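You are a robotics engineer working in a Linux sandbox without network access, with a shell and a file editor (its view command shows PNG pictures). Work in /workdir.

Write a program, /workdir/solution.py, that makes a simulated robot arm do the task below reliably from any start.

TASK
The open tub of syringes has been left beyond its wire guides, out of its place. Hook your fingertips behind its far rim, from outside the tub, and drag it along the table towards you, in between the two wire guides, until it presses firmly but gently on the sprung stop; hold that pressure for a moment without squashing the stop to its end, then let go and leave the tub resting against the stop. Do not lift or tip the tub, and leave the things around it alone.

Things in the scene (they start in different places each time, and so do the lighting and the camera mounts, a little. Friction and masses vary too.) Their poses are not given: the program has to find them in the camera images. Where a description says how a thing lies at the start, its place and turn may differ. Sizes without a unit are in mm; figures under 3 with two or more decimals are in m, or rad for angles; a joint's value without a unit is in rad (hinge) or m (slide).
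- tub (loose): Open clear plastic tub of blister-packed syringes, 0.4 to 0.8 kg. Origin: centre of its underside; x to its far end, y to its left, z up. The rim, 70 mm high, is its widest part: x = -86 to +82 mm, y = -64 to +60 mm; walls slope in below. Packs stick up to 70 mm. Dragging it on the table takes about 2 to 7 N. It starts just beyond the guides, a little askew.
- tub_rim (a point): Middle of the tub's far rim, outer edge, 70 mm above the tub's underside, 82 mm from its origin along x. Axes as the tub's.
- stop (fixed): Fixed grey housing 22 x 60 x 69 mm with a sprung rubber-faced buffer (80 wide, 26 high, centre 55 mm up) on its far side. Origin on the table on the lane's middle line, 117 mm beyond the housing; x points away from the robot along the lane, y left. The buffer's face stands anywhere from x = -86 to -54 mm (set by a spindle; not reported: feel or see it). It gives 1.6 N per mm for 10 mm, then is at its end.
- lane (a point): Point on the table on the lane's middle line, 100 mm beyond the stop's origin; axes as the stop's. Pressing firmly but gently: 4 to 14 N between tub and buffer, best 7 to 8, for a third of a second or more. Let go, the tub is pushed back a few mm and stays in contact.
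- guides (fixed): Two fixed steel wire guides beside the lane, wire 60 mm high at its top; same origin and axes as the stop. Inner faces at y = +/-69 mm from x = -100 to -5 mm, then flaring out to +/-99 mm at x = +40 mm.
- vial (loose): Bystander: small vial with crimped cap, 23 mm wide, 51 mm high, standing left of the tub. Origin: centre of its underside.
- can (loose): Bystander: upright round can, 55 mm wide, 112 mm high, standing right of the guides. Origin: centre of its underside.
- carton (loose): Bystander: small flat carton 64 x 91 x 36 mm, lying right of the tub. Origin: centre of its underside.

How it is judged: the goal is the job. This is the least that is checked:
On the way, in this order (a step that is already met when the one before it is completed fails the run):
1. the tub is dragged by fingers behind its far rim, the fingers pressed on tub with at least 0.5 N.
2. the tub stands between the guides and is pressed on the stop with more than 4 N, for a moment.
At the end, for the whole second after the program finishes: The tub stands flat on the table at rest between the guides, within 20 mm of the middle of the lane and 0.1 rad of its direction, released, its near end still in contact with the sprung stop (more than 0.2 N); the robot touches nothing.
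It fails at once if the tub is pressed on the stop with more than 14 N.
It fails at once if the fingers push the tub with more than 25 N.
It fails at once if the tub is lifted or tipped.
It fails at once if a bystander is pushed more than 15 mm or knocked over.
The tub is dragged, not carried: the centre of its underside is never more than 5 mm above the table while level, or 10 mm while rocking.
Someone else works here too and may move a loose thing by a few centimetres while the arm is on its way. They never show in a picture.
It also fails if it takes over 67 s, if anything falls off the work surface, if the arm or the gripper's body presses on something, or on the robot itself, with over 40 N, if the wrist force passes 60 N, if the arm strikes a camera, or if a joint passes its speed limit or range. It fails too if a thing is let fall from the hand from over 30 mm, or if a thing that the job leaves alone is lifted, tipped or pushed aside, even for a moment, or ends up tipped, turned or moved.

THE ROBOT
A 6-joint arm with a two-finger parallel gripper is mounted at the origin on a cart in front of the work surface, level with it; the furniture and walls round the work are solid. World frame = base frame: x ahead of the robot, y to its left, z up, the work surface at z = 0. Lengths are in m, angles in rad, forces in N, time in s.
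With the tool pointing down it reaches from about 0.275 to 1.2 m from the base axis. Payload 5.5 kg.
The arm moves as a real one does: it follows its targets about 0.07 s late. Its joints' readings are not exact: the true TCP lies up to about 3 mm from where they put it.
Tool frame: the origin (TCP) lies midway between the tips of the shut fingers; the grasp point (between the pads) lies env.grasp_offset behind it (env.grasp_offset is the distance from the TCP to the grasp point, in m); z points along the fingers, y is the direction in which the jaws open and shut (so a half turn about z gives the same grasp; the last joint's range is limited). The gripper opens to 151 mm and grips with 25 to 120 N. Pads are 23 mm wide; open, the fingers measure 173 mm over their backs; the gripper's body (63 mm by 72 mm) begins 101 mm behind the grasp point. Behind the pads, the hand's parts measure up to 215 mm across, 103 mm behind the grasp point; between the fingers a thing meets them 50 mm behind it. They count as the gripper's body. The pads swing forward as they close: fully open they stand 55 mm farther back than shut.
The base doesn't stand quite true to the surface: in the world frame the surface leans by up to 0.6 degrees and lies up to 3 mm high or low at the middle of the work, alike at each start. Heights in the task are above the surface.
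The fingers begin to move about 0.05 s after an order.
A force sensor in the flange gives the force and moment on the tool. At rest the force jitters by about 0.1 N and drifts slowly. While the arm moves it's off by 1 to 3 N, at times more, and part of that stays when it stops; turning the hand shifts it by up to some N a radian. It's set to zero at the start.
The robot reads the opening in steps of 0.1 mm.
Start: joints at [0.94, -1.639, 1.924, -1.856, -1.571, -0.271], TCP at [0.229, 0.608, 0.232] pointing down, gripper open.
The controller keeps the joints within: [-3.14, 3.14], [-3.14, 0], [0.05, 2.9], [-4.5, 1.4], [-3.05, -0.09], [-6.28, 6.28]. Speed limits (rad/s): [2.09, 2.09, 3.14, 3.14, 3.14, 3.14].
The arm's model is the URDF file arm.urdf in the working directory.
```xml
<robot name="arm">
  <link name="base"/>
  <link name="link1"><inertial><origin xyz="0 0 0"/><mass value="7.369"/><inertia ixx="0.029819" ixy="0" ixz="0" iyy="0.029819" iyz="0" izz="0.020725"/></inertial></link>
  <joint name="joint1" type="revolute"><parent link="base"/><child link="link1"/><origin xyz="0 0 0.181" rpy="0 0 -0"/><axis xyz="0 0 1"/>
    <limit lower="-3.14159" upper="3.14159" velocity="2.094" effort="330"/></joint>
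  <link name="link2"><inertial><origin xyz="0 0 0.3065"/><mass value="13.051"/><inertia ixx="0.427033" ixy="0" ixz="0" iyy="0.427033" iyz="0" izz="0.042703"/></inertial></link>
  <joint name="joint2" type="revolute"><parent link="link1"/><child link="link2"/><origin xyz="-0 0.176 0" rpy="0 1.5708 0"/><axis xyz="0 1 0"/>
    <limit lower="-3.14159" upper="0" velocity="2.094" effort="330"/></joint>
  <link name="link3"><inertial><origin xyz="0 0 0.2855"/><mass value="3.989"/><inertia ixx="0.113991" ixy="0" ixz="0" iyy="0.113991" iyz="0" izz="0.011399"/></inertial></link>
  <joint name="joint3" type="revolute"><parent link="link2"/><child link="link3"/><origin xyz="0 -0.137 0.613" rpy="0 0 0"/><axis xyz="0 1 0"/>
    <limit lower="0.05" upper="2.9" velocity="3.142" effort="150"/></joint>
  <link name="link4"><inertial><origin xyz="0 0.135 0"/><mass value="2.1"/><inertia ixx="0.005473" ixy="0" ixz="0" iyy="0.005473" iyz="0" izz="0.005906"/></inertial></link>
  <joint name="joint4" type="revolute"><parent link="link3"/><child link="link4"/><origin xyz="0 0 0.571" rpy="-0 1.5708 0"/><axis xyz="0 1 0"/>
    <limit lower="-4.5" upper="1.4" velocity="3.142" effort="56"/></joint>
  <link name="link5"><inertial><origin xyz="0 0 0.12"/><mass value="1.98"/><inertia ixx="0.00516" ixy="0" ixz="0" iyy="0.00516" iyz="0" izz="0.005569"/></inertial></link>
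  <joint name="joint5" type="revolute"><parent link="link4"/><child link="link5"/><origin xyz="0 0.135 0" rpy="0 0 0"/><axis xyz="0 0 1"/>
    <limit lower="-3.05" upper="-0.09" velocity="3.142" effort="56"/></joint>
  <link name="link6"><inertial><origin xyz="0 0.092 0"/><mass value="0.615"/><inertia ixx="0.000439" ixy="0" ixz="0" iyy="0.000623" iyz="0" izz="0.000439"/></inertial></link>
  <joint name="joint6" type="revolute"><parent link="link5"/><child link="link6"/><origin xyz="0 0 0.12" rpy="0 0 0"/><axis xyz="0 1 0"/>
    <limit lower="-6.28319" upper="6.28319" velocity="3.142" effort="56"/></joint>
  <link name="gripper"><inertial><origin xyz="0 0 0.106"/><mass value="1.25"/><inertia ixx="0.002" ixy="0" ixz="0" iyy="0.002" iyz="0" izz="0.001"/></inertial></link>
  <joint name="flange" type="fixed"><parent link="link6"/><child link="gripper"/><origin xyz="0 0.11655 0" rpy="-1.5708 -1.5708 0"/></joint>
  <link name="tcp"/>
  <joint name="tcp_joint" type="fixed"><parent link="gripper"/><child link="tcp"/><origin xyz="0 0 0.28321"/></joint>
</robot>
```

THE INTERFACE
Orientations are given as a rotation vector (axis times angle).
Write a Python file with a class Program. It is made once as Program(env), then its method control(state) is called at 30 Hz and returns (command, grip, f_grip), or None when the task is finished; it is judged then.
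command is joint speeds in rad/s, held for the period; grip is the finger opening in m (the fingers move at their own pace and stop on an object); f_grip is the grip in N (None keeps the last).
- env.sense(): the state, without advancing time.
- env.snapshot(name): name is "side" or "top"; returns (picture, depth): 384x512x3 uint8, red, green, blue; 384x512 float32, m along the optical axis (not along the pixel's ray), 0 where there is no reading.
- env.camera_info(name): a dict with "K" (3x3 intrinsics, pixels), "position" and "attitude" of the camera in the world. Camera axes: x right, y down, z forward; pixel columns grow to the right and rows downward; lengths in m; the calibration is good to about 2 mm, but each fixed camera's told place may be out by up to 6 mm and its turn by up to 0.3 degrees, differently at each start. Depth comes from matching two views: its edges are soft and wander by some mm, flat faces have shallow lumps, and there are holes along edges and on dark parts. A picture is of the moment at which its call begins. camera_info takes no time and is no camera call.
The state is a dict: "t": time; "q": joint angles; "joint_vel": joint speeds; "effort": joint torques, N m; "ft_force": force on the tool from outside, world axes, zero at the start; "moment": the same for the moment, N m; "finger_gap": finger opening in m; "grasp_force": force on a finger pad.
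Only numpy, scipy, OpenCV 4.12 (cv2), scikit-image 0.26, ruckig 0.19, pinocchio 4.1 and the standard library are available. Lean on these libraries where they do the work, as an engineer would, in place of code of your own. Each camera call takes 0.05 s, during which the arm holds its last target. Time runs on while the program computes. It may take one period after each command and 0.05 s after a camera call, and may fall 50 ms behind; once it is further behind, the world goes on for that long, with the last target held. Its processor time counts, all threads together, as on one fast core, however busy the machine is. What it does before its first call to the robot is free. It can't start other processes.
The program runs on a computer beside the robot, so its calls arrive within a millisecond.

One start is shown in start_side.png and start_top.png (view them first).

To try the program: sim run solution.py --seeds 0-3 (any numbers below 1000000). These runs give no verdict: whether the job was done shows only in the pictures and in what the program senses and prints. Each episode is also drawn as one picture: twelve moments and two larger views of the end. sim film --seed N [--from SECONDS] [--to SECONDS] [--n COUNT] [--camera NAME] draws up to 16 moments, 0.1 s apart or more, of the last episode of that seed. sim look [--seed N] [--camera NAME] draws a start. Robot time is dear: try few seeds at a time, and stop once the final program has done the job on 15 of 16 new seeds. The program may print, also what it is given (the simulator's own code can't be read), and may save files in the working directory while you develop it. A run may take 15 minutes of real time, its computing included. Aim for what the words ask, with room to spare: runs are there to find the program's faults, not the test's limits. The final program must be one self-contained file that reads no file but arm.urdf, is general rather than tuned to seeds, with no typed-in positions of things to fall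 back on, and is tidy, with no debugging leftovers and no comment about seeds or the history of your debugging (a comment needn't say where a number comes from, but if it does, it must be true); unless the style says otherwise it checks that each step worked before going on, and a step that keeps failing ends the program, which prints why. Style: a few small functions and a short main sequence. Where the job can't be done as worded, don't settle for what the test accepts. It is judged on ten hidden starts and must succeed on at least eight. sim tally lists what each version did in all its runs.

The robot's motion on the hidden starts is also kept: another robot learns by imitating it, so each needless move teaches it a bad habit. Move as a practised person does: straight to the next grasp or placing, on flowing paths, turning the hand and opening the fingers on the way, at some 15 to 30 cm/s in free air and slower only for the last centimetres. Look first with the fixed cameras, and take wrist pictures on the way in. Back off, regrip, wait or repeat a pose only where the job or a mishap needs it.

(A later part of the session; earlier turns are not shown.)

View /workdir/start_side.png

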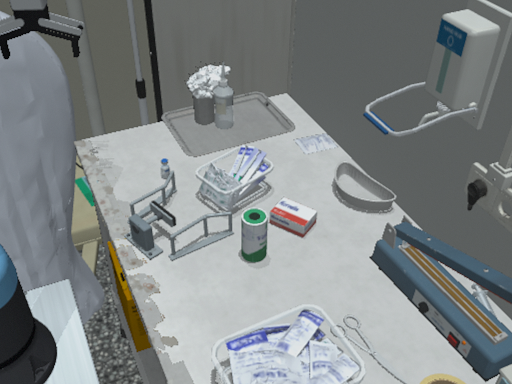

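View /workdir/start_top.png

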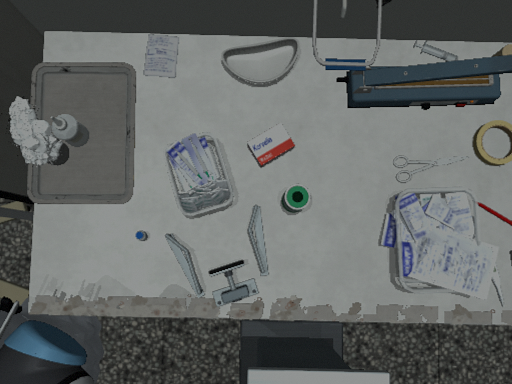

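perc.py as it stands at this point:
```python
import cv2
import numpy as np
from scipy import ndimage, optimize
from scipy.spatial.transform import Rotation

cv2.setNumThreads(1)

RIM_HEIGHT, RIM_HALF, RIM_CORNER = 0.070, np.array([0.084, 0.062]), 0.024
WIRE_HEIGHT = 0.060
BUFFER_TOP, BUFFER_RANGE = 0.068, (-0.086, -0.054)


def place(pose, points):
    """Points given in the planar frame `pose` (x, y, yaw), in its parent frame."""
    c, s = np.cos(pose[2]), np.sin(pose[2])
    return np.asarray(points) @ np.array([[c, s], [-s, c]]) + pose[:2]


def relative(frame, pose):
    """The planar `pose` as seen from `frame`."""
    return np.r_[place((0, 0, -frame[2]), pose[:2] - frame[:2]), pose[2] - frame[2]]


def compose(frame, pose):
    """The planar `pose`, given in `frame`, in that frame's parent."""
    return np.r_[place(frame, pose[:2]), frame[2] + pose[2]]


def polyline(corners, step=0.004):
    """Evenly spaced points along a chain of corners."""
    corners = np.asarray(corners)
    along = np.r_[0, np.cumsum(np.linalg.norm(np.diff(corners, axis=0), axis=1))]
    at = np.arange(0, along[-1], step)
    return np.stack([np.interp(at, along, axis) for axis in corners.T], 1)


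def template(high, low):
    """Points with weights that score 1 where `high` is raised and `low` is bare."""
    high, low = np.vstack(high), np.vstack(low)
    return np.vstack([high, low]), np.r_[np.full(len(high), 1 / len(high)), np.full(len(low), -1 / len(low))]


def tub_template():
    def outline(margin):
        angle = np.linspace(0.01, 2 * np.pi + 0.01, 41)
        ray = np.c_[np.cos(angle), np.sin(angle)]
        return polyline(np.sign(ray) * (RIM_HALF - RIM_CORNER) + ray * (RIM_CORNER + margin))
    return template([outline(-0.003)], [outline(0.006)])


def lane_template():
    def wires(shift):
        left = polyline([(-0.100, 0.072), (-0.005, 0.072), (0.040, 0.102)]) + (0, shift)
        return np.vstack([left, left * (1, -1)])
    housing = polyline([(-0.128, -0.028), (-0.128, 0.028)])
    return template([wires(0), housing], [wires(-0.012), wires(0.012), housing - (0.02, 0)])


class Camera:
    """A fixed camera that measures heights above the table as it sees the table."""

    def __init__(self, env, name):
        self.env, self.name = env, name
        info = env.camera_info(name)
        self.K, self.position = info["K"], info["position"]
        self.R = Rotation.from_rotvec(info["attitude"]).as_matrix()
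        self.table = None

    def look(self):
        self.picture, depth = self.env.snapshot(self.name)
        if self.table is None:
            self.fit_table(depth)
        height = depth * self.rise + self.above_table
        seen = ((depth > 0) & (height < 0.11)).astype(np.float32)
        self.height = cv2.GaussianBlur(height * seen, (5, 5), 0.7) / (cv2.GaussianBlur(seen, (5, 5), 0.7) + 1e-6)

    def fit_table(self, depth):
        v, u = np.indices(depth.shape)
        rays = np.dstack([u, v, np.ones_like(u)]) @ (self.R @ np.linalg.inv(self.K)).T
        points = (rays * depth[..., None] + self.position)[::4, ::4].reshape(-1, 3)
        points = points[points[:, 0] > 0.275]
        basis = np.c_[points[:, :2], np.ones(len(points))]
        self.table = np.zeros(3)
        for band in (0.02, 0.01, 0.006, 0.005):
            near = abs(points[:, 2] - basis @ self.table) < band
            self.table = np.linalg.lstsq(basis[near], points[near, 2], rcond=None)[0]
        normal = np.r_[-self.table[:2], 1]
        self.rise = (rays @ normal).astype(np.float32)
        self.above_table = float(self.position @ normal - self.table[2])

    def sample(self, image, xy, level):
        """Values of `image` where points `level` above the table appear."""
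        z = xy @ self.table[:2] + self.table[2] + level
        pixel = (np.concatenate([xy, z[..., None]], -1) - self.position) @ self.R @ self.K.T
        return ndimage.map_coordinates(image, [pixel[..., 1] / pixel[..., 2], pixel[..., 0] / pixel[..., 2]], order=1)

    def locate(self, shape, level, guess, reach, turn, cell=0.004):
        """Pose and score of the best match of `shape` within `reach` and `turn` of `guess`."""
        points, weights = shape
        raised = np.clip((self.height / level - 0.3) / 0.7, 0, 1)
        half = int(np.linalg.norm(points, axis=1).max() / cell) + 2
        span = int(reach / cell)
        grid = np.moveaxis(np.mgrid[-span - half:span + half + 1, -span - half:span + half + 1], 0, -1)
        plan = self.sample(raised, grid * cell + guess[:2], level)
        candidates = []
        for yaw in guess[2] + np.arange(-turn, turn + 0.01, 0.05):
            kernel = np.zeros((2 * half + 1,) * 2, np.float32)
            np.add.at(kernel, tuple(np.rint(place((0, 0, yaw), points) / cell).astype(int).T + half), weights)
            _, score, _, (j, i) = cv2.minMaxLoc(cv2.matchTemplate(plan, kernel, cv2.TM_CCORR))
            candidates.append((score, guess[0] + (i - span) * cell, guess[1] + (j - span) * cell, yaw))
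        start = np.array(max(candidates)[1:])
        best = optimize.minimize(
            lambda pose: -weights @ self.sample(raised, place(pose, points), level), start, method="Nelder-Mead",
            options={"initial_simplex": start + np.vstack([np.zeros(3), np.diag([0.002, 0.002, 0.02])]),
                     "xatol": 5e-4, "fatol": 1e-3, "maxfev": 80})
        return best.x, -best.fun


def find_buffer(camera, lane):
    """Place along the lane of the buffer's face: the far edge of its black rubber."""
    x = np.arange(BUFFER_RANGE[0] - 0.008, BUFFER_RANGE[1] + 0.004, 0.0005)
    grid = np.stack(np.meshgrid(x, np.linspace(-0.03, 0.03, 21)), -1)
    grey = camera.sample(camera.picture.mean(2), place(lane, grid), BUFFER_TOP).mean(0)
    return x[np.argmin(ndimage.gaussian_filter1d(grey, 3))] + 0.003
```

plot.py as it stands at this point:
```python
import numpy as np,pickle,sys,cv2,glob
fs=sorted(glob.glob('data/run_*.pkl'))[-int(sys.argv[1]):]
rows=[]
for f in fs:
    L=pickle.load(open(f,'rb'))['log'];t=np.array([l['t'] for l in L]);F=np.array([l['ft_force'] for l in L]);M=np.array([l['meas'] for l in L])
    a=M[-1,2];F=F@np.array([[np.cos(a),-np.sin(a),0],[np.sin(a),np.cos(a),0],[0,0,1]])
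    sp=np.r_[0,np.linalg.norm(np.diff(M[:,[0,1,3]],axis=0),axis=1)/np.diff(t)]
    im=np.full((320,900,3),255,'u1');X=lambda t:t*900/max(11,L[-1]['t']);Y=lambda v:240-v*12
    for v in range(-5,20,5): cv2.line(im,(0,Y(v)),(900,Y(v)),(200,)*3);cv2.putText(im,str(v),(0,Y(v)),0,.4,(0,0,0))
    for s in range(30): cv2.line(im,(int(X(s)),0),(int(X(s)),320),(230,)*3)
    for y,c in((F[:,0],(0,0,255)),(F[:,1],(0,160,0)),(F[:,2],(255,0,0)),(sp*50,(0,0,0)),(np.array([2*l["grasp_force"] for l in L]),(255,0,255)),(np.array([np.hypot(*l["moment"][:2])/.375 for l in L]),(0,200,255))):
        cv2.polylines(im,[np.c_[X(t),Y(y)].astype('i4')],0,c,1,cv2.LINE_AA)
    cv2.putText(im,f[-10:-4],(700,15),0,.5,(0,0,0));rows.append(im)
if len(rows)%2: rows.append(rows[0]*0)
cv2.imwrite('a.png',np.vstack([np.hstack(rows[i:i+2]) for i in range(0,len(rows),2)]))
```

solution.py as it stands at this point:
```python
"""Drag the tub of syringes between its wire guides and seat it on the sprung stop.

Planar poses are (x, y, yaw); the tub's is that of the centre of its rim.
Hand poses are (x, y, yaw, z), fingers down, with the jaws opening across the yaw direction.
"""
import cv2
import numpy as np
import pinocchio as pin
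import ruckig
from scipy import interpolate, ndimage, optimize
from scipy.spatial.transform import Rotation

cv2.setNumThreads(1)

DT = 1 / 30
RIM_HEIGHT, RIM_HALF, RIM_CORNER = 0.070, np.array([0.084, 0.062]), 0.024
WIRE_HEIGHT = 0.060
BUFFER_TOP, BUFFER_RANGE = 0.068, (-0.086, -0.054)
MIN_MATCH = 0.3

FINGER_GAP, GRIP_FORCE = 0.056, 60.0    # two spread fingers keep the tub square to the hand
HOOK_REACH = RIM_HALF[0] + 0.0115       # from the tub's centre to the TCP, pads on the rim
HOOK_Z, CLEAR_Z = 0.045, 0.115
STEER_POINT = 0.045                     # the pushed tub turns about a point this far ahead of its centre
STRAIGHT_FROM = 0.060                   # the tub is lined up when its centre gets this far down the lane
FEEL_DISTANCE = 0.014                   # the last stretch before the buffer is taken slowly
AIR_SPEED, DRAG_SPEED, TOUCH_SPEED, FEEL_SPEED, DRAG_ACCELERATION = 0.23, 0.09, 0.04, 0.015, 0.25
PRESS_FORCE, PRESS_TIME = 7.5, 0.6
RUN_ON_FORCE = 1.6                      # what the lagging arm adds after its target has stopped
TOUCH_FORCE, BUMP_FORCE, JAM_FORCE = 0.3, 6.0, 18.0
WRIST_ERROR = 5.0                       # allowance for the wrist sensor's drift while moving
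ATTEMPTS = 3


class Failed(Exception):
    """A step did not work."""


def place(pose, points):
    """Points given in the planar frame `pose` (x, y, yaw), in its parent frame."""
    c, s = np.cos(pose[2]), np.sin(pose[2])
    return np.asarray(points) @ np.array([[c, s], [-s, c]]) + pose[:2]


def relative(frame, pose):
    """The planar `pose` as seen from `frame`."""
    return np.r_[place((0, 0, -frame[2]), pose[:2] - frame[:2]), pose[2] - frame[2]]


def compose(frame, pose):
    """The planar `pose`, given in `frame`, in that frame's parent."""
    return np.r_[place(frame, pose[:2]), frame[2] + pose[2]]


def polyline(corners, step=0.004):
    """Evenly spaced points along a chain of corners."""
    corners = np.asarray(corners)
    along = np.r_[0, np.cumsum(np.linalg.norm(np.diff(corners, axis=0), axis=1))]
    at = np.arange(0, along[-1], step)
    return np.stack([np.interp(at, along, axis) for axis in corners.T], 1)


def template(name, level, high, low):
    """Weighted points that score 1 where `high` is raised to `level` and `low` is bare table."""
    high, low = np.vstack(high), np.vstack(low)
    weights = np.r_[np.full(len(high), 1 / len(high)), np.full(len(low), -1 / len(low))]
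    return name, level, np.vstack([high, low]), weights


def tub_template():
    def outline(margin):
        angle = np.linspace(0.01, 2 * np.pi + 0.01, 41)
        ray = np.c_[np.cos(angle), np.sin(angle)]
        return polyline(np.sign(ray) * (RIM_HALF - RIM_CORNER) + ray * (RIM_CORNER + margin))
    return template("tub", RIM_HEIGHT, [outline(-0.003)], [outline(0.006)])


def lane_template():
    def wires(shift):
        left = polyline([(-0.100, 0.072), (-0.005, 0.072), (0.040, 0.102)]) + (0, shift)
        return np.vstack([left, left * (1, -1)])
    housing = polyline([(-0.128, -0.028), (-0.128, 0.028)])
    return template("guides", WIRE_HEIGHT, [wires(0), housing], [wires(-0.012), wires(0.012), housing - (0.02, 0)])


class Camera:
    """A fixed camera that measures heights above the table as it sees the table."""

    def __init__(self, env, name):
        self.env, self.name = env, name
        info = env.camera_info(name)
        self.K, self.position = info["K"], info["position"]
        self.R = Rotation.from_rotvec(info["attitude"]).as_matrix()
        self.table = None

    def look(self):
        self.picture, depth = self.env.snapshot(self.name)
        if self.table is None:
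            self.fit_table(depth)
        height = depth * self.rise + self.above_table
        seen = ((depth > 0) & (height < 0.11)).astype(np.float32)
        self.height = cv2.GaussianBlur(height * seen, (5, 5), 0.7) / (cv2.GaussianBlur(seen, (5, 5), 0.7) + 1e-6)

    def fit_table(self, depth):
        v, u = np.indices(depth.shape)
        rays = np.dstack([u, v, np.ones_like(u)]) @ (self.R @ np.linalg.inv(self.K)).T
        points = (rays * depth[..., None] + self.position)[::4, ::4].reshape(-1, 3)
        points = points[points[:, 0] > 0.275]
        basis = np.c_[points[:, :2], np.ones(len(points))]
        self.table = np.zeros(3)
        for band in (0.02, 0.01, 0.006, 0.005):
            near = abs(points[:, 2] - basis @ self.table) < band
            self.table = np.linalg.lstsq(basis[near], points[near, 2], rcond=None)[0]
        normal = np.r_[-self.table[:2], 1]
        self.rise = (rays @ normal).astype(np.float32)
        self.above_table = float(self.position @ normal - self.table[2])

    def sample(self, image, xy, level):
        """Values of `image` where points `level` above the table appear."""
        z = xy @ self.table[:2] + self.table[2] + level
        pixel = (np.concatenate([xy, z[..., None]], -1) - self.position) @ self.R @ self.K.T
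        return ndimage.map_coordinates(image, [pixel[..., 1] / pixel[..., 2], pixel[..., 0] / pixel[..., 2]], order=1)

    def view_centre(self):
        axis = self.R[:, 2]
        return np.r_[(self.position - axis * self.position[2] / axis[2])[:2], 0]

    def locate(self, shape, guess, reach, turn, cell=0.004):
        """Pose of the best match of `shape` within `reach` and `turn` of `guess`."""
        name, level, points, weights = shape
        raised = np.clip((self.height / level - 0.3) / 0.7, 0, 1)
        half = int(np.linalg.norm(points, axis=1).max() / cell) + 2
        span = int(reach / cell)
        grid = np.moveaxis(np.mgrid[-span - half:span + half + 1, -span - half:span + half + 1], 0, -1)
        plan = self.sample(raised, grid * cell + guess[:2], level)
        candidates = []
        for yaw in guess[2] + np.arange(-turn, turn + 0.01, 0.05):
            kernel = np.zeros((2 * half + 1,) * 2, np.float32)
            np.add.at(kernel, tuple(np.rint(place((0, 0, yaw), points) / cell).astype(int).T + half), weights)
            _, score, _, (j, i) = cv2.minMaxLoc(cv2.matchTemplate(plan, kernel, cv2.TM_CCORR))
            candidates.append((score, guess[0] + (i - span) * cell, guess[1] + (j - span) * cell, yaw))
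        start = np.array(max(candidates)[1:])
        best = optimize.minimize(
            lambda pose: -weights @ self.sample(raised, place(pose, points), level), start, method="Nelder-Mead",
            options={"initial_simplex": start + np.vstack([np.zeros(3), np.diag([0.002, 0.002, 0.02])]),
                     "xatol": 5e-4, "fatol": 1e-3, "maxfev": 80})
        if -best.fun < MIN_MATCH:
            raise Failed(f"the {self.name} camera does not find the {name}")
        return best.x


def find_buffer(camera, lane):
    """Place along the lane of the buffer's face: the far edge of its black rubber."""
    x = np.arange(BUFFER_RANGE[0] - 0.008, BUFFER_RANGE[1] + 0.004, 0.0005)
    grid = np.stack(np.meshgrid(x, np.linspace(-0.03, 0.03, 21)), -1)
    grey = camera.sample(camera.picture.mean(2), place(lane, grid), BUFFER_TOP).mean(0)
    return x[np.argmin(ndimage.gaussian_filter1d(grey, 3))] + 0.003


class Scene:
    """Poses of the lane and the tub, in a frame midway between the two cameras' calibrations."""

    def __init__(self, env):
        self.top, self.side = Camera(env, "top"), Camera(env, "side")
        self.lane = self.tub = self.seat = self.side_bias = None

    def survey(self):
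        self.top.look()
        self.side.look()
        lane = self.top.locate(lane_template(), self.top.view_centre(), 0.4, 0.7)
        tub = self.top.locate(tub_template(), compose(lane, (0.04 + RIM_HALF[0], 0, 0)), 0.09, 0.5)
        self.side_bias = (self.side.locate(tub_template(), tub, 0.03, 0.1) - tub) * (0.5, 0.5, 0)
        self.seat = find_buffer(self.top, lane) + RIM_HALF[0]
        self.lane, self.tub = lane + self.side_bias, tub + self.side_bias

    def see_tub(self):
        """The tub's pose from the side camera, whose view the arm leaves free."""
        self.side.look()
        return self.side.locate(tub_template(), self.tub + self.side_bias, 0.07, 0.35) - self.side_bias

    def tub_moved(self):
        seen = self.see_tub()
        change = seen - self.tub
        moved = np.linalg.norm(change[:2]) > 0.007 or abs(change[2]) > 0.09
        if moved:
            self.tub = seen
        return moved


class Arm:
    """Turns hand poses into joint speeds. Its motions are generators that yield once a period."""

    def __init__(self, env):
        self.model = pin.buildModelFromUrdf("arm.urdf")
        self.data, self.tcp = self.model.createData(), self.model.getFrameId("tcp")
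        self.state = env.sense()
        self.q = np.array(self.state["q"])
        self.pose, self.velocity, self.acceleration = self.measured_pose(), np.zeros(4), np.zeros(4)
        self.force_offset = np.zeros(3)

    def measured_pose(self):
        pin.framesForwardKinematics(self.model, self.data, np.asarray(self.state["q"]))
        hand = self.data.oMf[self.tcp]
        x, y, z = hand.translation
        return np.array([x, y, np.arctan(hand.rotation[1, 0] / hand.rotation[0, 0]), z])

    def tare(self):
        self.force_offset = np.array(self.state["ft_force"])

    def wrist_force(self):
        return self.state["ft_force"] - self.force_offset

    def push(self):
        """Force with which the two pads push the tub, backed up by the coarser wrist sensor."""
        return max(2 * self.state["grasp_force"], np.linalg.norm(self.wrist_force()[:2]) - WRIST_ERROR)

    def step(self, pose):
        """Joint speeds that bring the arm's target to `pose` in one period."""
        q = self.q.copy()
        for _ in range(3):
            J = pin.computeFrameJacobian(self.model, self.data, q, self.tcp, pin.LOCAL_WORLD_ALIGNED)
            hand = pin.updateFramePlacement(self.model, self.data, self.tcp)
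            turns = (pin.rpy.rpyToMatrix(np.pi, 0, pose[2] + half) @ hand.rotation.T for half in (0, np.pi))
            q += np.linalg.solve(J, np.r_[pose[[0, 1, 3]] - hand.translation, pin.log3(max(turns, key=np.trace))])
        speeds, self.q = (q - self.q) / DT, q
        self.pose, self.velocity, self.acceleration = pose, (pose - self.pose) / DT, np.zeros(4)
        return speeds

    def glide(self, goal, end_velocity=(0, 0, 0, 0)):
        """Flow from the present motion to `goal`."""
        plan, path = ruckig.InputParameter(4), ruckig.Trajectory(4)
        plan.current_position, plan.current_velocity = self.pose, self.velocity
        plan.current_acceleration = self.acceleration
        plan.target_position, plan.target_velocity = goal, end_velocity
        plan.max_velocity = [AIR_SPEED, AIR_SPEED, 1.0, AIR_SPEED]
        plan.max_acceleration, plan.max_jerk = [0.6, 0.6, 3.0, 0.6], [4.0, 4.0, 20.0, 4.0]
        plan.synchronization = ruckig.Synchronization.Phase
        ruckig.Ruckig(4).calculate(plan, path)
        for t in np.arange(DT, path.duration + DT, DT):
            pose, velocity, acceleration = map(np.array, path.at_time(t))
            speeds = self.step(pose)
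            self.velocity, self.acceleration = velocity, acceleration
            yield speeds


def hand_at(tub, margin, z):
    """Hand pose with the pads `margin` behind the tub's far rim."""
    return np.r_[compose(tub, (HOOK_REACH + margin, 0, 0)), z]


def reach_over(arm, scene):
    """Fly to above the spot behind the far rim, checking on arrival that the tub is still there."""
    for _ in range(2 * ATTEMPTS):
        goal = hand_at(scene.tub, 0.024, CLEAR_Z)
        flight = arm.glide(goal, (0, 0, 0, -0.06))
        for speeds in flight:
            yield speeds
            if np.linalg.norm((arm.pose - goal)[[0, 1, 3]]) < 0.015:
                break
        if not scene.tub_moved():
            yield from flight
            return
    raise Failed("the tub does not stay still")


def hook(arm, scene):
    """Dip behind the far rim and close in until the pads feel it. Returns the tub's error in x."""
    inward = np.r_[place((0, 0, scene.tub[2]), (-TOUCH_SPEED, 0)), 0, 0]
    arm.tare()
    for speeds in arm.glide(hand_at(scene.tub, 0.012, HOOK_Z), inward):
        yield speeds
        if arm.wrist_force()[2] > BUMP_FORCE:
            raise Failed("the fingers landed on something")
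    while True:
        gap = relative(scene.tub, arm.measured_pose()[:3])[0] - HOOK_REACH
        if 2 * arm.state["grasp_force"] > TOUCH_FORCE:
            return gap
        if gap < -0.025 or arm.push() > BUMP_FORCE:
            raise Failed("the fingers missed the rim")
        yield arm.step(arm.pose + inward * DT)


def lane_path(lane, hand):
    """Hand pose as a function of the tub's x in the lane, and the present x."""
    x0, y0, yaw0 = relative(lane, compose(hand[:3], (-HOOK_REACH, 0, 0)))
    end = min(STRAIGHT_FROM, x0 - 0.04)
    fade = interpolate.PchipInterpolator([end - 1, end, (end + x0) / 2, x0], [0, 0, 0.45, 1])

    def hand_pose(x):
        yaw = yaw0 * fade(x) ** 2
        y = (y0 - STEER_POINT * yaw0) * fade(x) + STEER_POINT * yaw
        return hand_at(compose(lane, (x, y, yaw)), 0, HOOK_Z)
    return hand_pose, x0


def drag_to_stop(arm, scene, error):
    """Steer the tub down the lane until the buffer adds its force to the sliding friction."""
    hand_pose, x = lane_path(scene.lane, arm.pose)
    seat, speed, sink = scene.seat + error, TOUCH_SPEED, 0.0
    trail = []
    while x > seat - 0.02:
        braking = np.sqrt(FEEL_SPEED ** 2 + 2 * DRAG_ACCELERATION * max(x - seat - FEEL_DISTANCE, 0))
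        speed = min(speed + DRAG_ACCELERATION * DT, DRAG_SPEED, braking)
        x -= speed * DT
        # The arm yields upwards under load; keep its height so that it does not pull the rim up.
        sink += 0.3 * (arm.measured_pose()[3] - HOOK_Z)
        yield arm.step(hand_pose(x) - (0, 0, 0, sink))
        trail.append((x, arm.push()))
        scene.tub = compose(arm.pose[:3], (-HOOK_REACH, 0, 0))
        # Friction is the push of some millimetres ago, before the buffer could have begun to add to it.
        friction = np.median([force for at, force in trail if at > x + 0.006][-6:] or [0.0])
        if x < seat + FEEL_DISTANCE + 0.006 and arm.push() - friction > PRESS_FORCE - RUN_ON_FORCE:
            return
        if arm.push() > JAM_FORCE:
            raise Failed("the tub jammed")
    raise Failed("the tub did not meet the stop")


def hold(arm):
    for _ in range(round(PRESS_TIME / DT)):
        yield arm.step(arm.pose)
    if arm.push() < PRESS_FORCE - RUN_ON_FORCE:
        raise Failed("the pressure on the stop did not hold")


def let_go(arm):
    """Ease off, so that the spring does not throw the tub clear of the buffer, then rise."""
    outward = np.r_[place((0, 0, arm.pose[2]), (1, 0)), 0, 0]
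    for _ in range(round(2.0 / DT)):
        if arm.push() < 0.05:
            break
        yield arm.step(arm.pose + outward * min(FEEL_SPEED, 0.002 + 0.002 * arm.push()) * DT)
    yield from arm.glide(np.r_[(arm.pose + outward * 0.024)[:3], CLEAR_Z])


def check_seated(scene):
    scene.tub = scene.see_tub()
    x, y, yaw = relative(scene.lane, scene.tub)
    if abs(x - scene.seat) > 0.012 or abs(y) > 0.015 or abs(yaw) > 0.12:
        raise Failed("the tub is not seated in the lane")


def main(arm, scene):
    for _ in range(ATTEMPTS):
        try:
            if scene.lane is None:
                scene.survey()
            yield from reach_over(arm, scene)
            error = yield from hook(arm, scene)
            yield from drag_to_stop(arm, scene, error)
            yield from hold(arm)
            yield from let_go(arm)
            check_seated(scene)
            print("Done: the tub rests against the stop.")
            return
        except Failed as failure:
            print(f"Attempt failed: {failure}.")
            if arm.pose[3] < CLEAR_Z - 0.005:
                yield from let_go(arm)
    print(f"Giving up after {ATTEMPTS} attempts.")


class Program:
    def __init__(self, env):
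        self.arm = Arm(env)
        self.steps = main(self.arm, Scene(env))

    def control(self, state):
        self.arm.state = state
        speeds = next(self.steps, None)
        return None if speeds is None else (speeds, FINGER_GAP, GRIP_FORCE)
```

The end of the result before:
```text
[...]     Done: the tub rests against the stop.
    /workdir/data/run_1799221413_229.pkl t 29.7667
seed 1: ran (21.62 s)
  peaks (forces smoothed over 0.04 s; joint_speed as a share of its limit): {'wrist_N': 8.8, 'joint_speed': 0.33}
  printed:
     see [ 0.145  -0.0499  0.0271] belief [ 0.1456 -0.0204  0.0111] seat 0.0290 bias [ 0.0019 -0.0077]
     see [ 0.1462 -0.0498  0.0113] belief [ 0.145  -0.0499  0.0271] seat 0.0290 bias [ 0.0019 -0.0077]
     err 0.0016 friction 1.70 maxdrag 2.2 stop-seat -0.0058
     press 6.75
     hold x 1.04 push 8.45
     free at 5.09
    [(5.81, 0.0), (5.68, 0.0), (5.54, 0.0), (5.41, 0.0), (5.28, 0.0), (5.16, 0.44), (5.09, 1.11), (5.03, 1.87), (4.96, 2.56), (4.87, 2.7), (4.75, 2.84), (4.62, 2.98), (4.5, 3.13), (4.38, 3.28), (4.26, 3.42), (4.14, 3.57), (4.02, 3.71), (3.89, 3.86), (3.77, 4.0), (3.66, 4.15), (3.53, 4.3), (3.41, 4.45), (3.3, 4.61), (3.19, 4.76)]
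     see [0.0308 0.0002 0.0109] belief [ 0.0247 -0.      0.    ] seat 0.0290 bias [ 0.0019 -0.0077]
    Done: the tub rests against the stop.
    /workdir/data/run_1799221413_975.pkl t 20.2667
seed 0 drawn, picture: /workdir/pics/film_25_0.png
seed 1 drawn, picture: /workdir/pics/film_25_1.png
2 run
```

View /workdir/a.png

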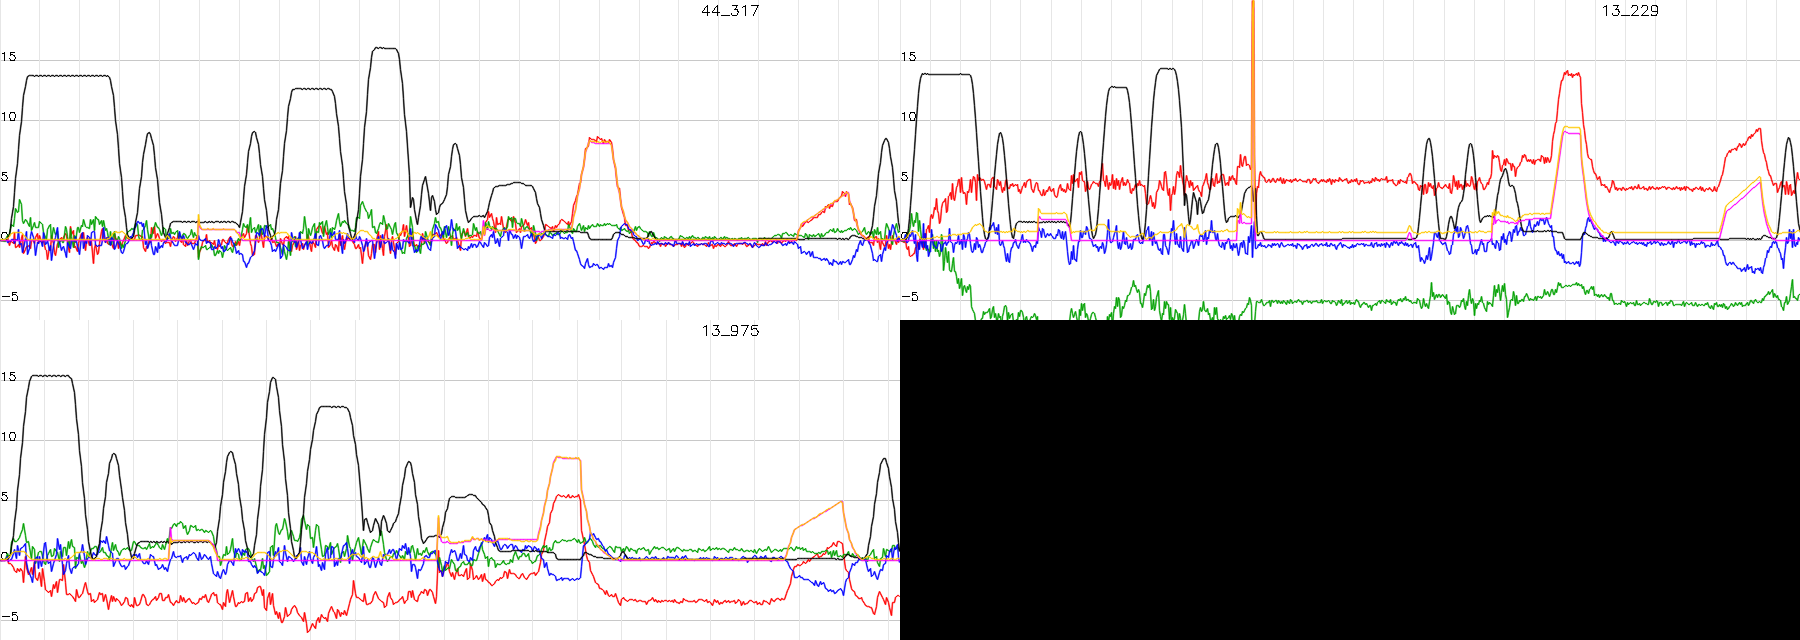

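```bash
cd /workdir; python3 - <<'E'
s=open('solution.py').read()
def rep(a,b):
    global s
    assert s.count(a)==1,a
    s=s.replace(a,b)
a=s.index('def lane_path');b=s.index('def hold')
s=s[:a]+'''def steer(tub, advance):
    """The tub's next pose in the lane: slid towards the middle, and turned to it if sliding is not enough."""
    x, y, yaw = tub
    offset = y - STEER_POINT * yaw
    slope = offset / max(x - STRAIGHT_FROM, 0.015)
    heading = np.clip(slope - np.clip(slope, -MAX_SLIP, MAX_SLIP), -MAX_HEADING, MAX_HEADING)
    offset -= (yaw + np.clip(slope - yaw, -MAX_SLIP, MAX_SLIP)) * advance
    yaw += np.clip((heading - yaw) / 0.012, -MAX_CURVATURE, MAX_CURVATURE) * advance
    return np.array([x - advance, offset + STEER_POINT * yaw, yaw])


def drag_to_stop(arm, scene, error):
    """Steer the tub down the lane until the buffer adds its force to the sliding friction."""
    tub = relative(scene.lane, compose(arm.pose[:3], (-HOOK_REACH, 0, 0)))
    seat, speed, sink, trail = scene.seat + error, TOUCH_SPEED, 0.0, []
    while tub[0] > seat - 0.02:
        cruise = np.interp(abs(tub[1] - STEER_POINT * tub[2]), [0.015, 0.035], [DRAG_SPEED, TOUCH_SPEED])
        braking = np.sqrt(FEEL_SPEED ** 2 + 2 * DRAG_ACCELERATION * max(tub[0] - seat - FEEL_DISTANCE, 0))
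        speed = min(speed + DRAG_ACCELERATION * DT, cruise, braking)
        tub = steer(tub, speed * DT)
        scene.tub = compose(scene.lane, tub)
        # The arm yields upwards under load; keep its height so that it does not pull the rim up.
        sink += 0.3 * (arm.measured_pose()[3] - HOOK_Z)
        yield arm.step(hand_at(scene.tub, 0, HOOK_Z - sink))
        # Friction is the push of some millimetres ago, before the buffer could add to it.
        trail.append((tub[0], arm.push()))
        friction = np.median([force for x, force in trail if x > tub[0] + 0.006][-6:] or [0.0])
        if tub[0] < seat + FEEL_DISTANCE and arm.push() - friction > PRESS_FORCE - RUN_ON_FORCE:
            return
        if arm.push() > JAM_FORCE:
            raise Failed("the tub jammed")
    raise Failed("the tub did not meet the stop")


'''+s[b:]
rep("from scipy import interpolate, ndimage","from scipy import ndimage")
rep("0.3, 6.0, 18.0","0.3, 6.0, 14.0")
rep("FEEL_DISTANCE = 0.014 ","MAX_SLIP, MAX_HEADING = 0.3, 0.2        # side slip that the two pads can hold, and turn towards the middle\nMAX_CURVATURE = 10.0                    # rad per m dragged\nFEEL_DISTANCE = 0.014 ")
rep('''    def glide(self''','''    def halt(self):
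        """Bring the target back to where the lagging arm is, which takes the load off at once."""
        speeds = self.step(self.measured_pose())
        self.velocity = np.zeros(4)
        yield speeds

    def glide(self''')
rep('''                yield from let_go(arm)
    print''','''                yield from arm.halt()
                yield from let_go(arm)
    print''')
open('solution.py','w').write(s)
E
python3 - <<'E'
import sys;sys.path.insert(0,'/workdir')
from solution import *
np.set_printoptions(precision=1,suppress=True,linewidth=170)
for t in ([.149,.044,-.22],[.142,.015,-.2],[.145,-.05,.02],[.13,.02,.2],[.12,.025,-.2]):
    t=np.array(t);o=[]
    while t[0]>.02: o.append(t);t=steer(t,.002)
    o=np.array(o)[::5]*1000;print('x',o[:,0],'\ny',o[:,1],'\na',o[:,2],'\nrear',o[:,1]+.084*o[:,2],'\nclear',4.6+np.maximum(o[:,0]-55,6.6)*2/3-abs(o[:,1]-.06*o[:,2]),'\n')
import pickle,glob
ims=[]
for f in sorted(glob.glob('data/run_*'))[1:15]:
    S=[s[2][0] for s in pickle.load(open(f,'rb'))['snaps'] if s[0]=='side']
    ims.append(cv2.resize(cv2.addWeighted(S[0],.5,S[1],.5,0)[120:290,110:370,::-1],None,fx=1.5,fy=1.5))
ims+= [ims[0]*0]*2
cv2.imwrite('b.png',np.vstack([np.hstack(ims[i:i+4]) for i in range(0,16,4)]))
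E
sed -i '/^_lg=let_go/,$d' stress.txt; cat solution.py logwrap.txt stress.txt > dev.py; sim run dev.py --seeds 0-1;sim run dev.py --seeds 5-5; python3 plot.py 3
```

View /workdir/a.png

View /workdir/b.png

```text
x [149. 139. 129. 119. 109.  99.  89.  79.  69.  59.  49.  39.  29.] 
y [44.  47.3 49.6 50.9 50.  46.6 42.3 37.6 32.7 27.7 22.7 17.7 11.3] 
a [-220.  -120.   -20.    80.   151.8  180.6  192.2  196.9  198.7  199.5  199.8  199.9  154.5] 
rear [25.5 37.2 47.9 57.6 62.7 61.8 58.4 54.1 49.4 44.5 39.5 34.5 24.3] 
clear [10.1  6.1  3.1  1.2 -0.3 -1.9 -3.5 -5.1 -6.8 -6.7 -1.7  3.3  6.9] 

x [142. 132. 122. 112. 102.  92.  82.  72.  62.  52.  42.  32.  22.] 
y [15.  18.1 19.  17.7 15.4 12.5  9.4  6.   2.8  1.3  0.6  0.3  0.1] 
a [-200.  -100.   -27.8    7.2   24.9   34.2   39.6   39.4   15.8    6.4    2.6    1.     0.4] 
rear [-1.8  9.7 16.7 18.3 17.4 15.4 12.7  9.3  4.1  1.8  0.8  0.4  0.2] 
clear [35.6 31.8 28.6 25.3 22.1 18.8 15.6 12.3  7.4  8.1  8.5  8.8  8.9] 

x [145. 135. 125. 115. 105.  95.  85.  75.  65.  55.  45.  35.  25.] 
y [-50.  -51.3 -50.4 -47.  -42.7 -38.  -33.1 -28.1 -23.1 -18.1 -11.9  -5.5  -2.4] 
a [  20.   -80.  -151.8 -180.6 -192.2 -196.9 -198.7 -199.5 -199.8 -199.9 -162.   -70.9  -28.5] 
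rear [-48.3 -58.  -63.1 -62.2 -58.8 -54.5 -49.8 -44.9 -39.9 -34.9 -25.6 -11.4  -4.8] 
clear [13.4 11.4 10.   8.4  6.8  5.1  3.5  1.8  0.1  2.9  6.8  7.8  8.3] 

x [130. 120. 110. 100.  90.  80.  70.  60.  50.  40.  30.] 
y [20.  13.9  9.7  7.   5.   3.3  1.7  0.8  0.4  0.2  0.1] 
a [200.  100.   40.2  16.2   6.5   2.6   1.    0.4   0.2   0.1   0. ] 
rear [36.8 22.3 13.   8.4  5.6  3.5  1.8  0.9  0.4  0.2  0.1] 
clear [46.6 40.  34.  28.6 23.3 18.2 13.   8.2  8.6  8.8  8.9] 

x [120. 110. 100.  90.  80.  70.  60.  50.  40.  30.] 
y [25.  28.1 30.2 31.3 29.7 26.1 21.6 16.9 10.1  4.5] 
a [-200.  -100.    -0.   100.   159.8  183.8  193.5  197.4  137.4   56.6] 
rear [ 8.2 19.7 30.2 39.7 43.1 41.5 37.9 33.4 21.7  9.2] 
clear [10.9  7.2  4.4  2.6  1.1 -0.4 -1.   4.   7.1  7.9] 

seed 0: ran (18.65 s)
  peaks (forces smoothed over 0.04 s; joint_speed as a share of its limit): {'wrist_N': 8.72, 'joint_speed': 0.26}
  printed:
     see [ 0.1483  0.0439 -0.2183] belief [ 0.1424  0.0154 -0.1934] seat 0.0165 bias [-0.0034  0.0003]
     see [ 0.1493  0.0446 -0.2192] belief [ 0.1483  0.0439 -0.2183] seat 0.0165 bias [-0.0034  0.0003]
     err 0.0001 friction 1.36 maxdrag 8.5 stop-seat -0.0071
     press 6.92
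     see [0.015  0.0042 0.0658] belief [0.0095 0.0033 0.04  ] seat 0.0165 bias [-0.0034  0.0003]
    Done: the tub rests against the stop.
    /workdir/data/run_1799221564_229.pkl t 17.3
seed 1: ran (16.82 s)
  peaks (forces smoothed over 0.04 s; joint_speed as a share of its limit): {'wrist_N': 8.64, 'joint_speed': 0.33}
  printed:
     see [ 0.145  -0.0499  0.0271] belief [ 0.1456 -0.0204  0.0111] seat 0.0290 bias [ 0.0019 -0.0077]
     see [ 0.1462 -0.0498  0.0113] belief [ 0.145  -0.0499  0.0271] seat 0.0290 bias [ 0.0019 -0.0077]
     err 0.0016 friction 1.59 maxdrag 2.2 stop-seat -0.0051
     press 6.76
     see [ 0.0306 -0.0012 -0.0029] belief [ 0.0254 -0.0031 -0.0372] seat 0.0290 bias [ 0.0019 -0.0077]
    Done: the tub rests against the stop.
    /workdir/data/run_1799221564_975.pkl t 15.4667
seed 0 drawn, picture: /workdir/pics/film_27_0.png
seed 1 drawn, picture: /workdir/pics/film_27_1.png
2 run
seed 5: ran (17.58 s)
  peaks (forces smoothed over 0.04 s; joint_speed as a share of its limit): {'wrist_N': 8.67, 'joint_speed': 0.26}
  printed:
     see [ 0.1363  0.0459 -0.1128] belief [ 0.1335  0.018  -0.0971] seat 0.0175 bias [-0.0026  0.0009]
     see [ 0.1374  0.0465 -0.0986] belief [ 0.1363  0.0459 -0.1128] seat 0.0175 bias [-0.0026  0.0009]
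     err 0.0013 friction 1.44 maxdrag 7.4 stop-seat -0.0042
     press 6.58
     see [0.0183 0.0059 0.0607] belief [0.0146 0.0038 0.0467] seat 0.0175 bias [-0.0026  0.0009]
    Done: the tub rests against the stop.
    /workdir/data/run_1799221645_765.pkl t 16.2333
seed 5 drawn, picture: /workdir/pics/film_28_5.png
1 run
```

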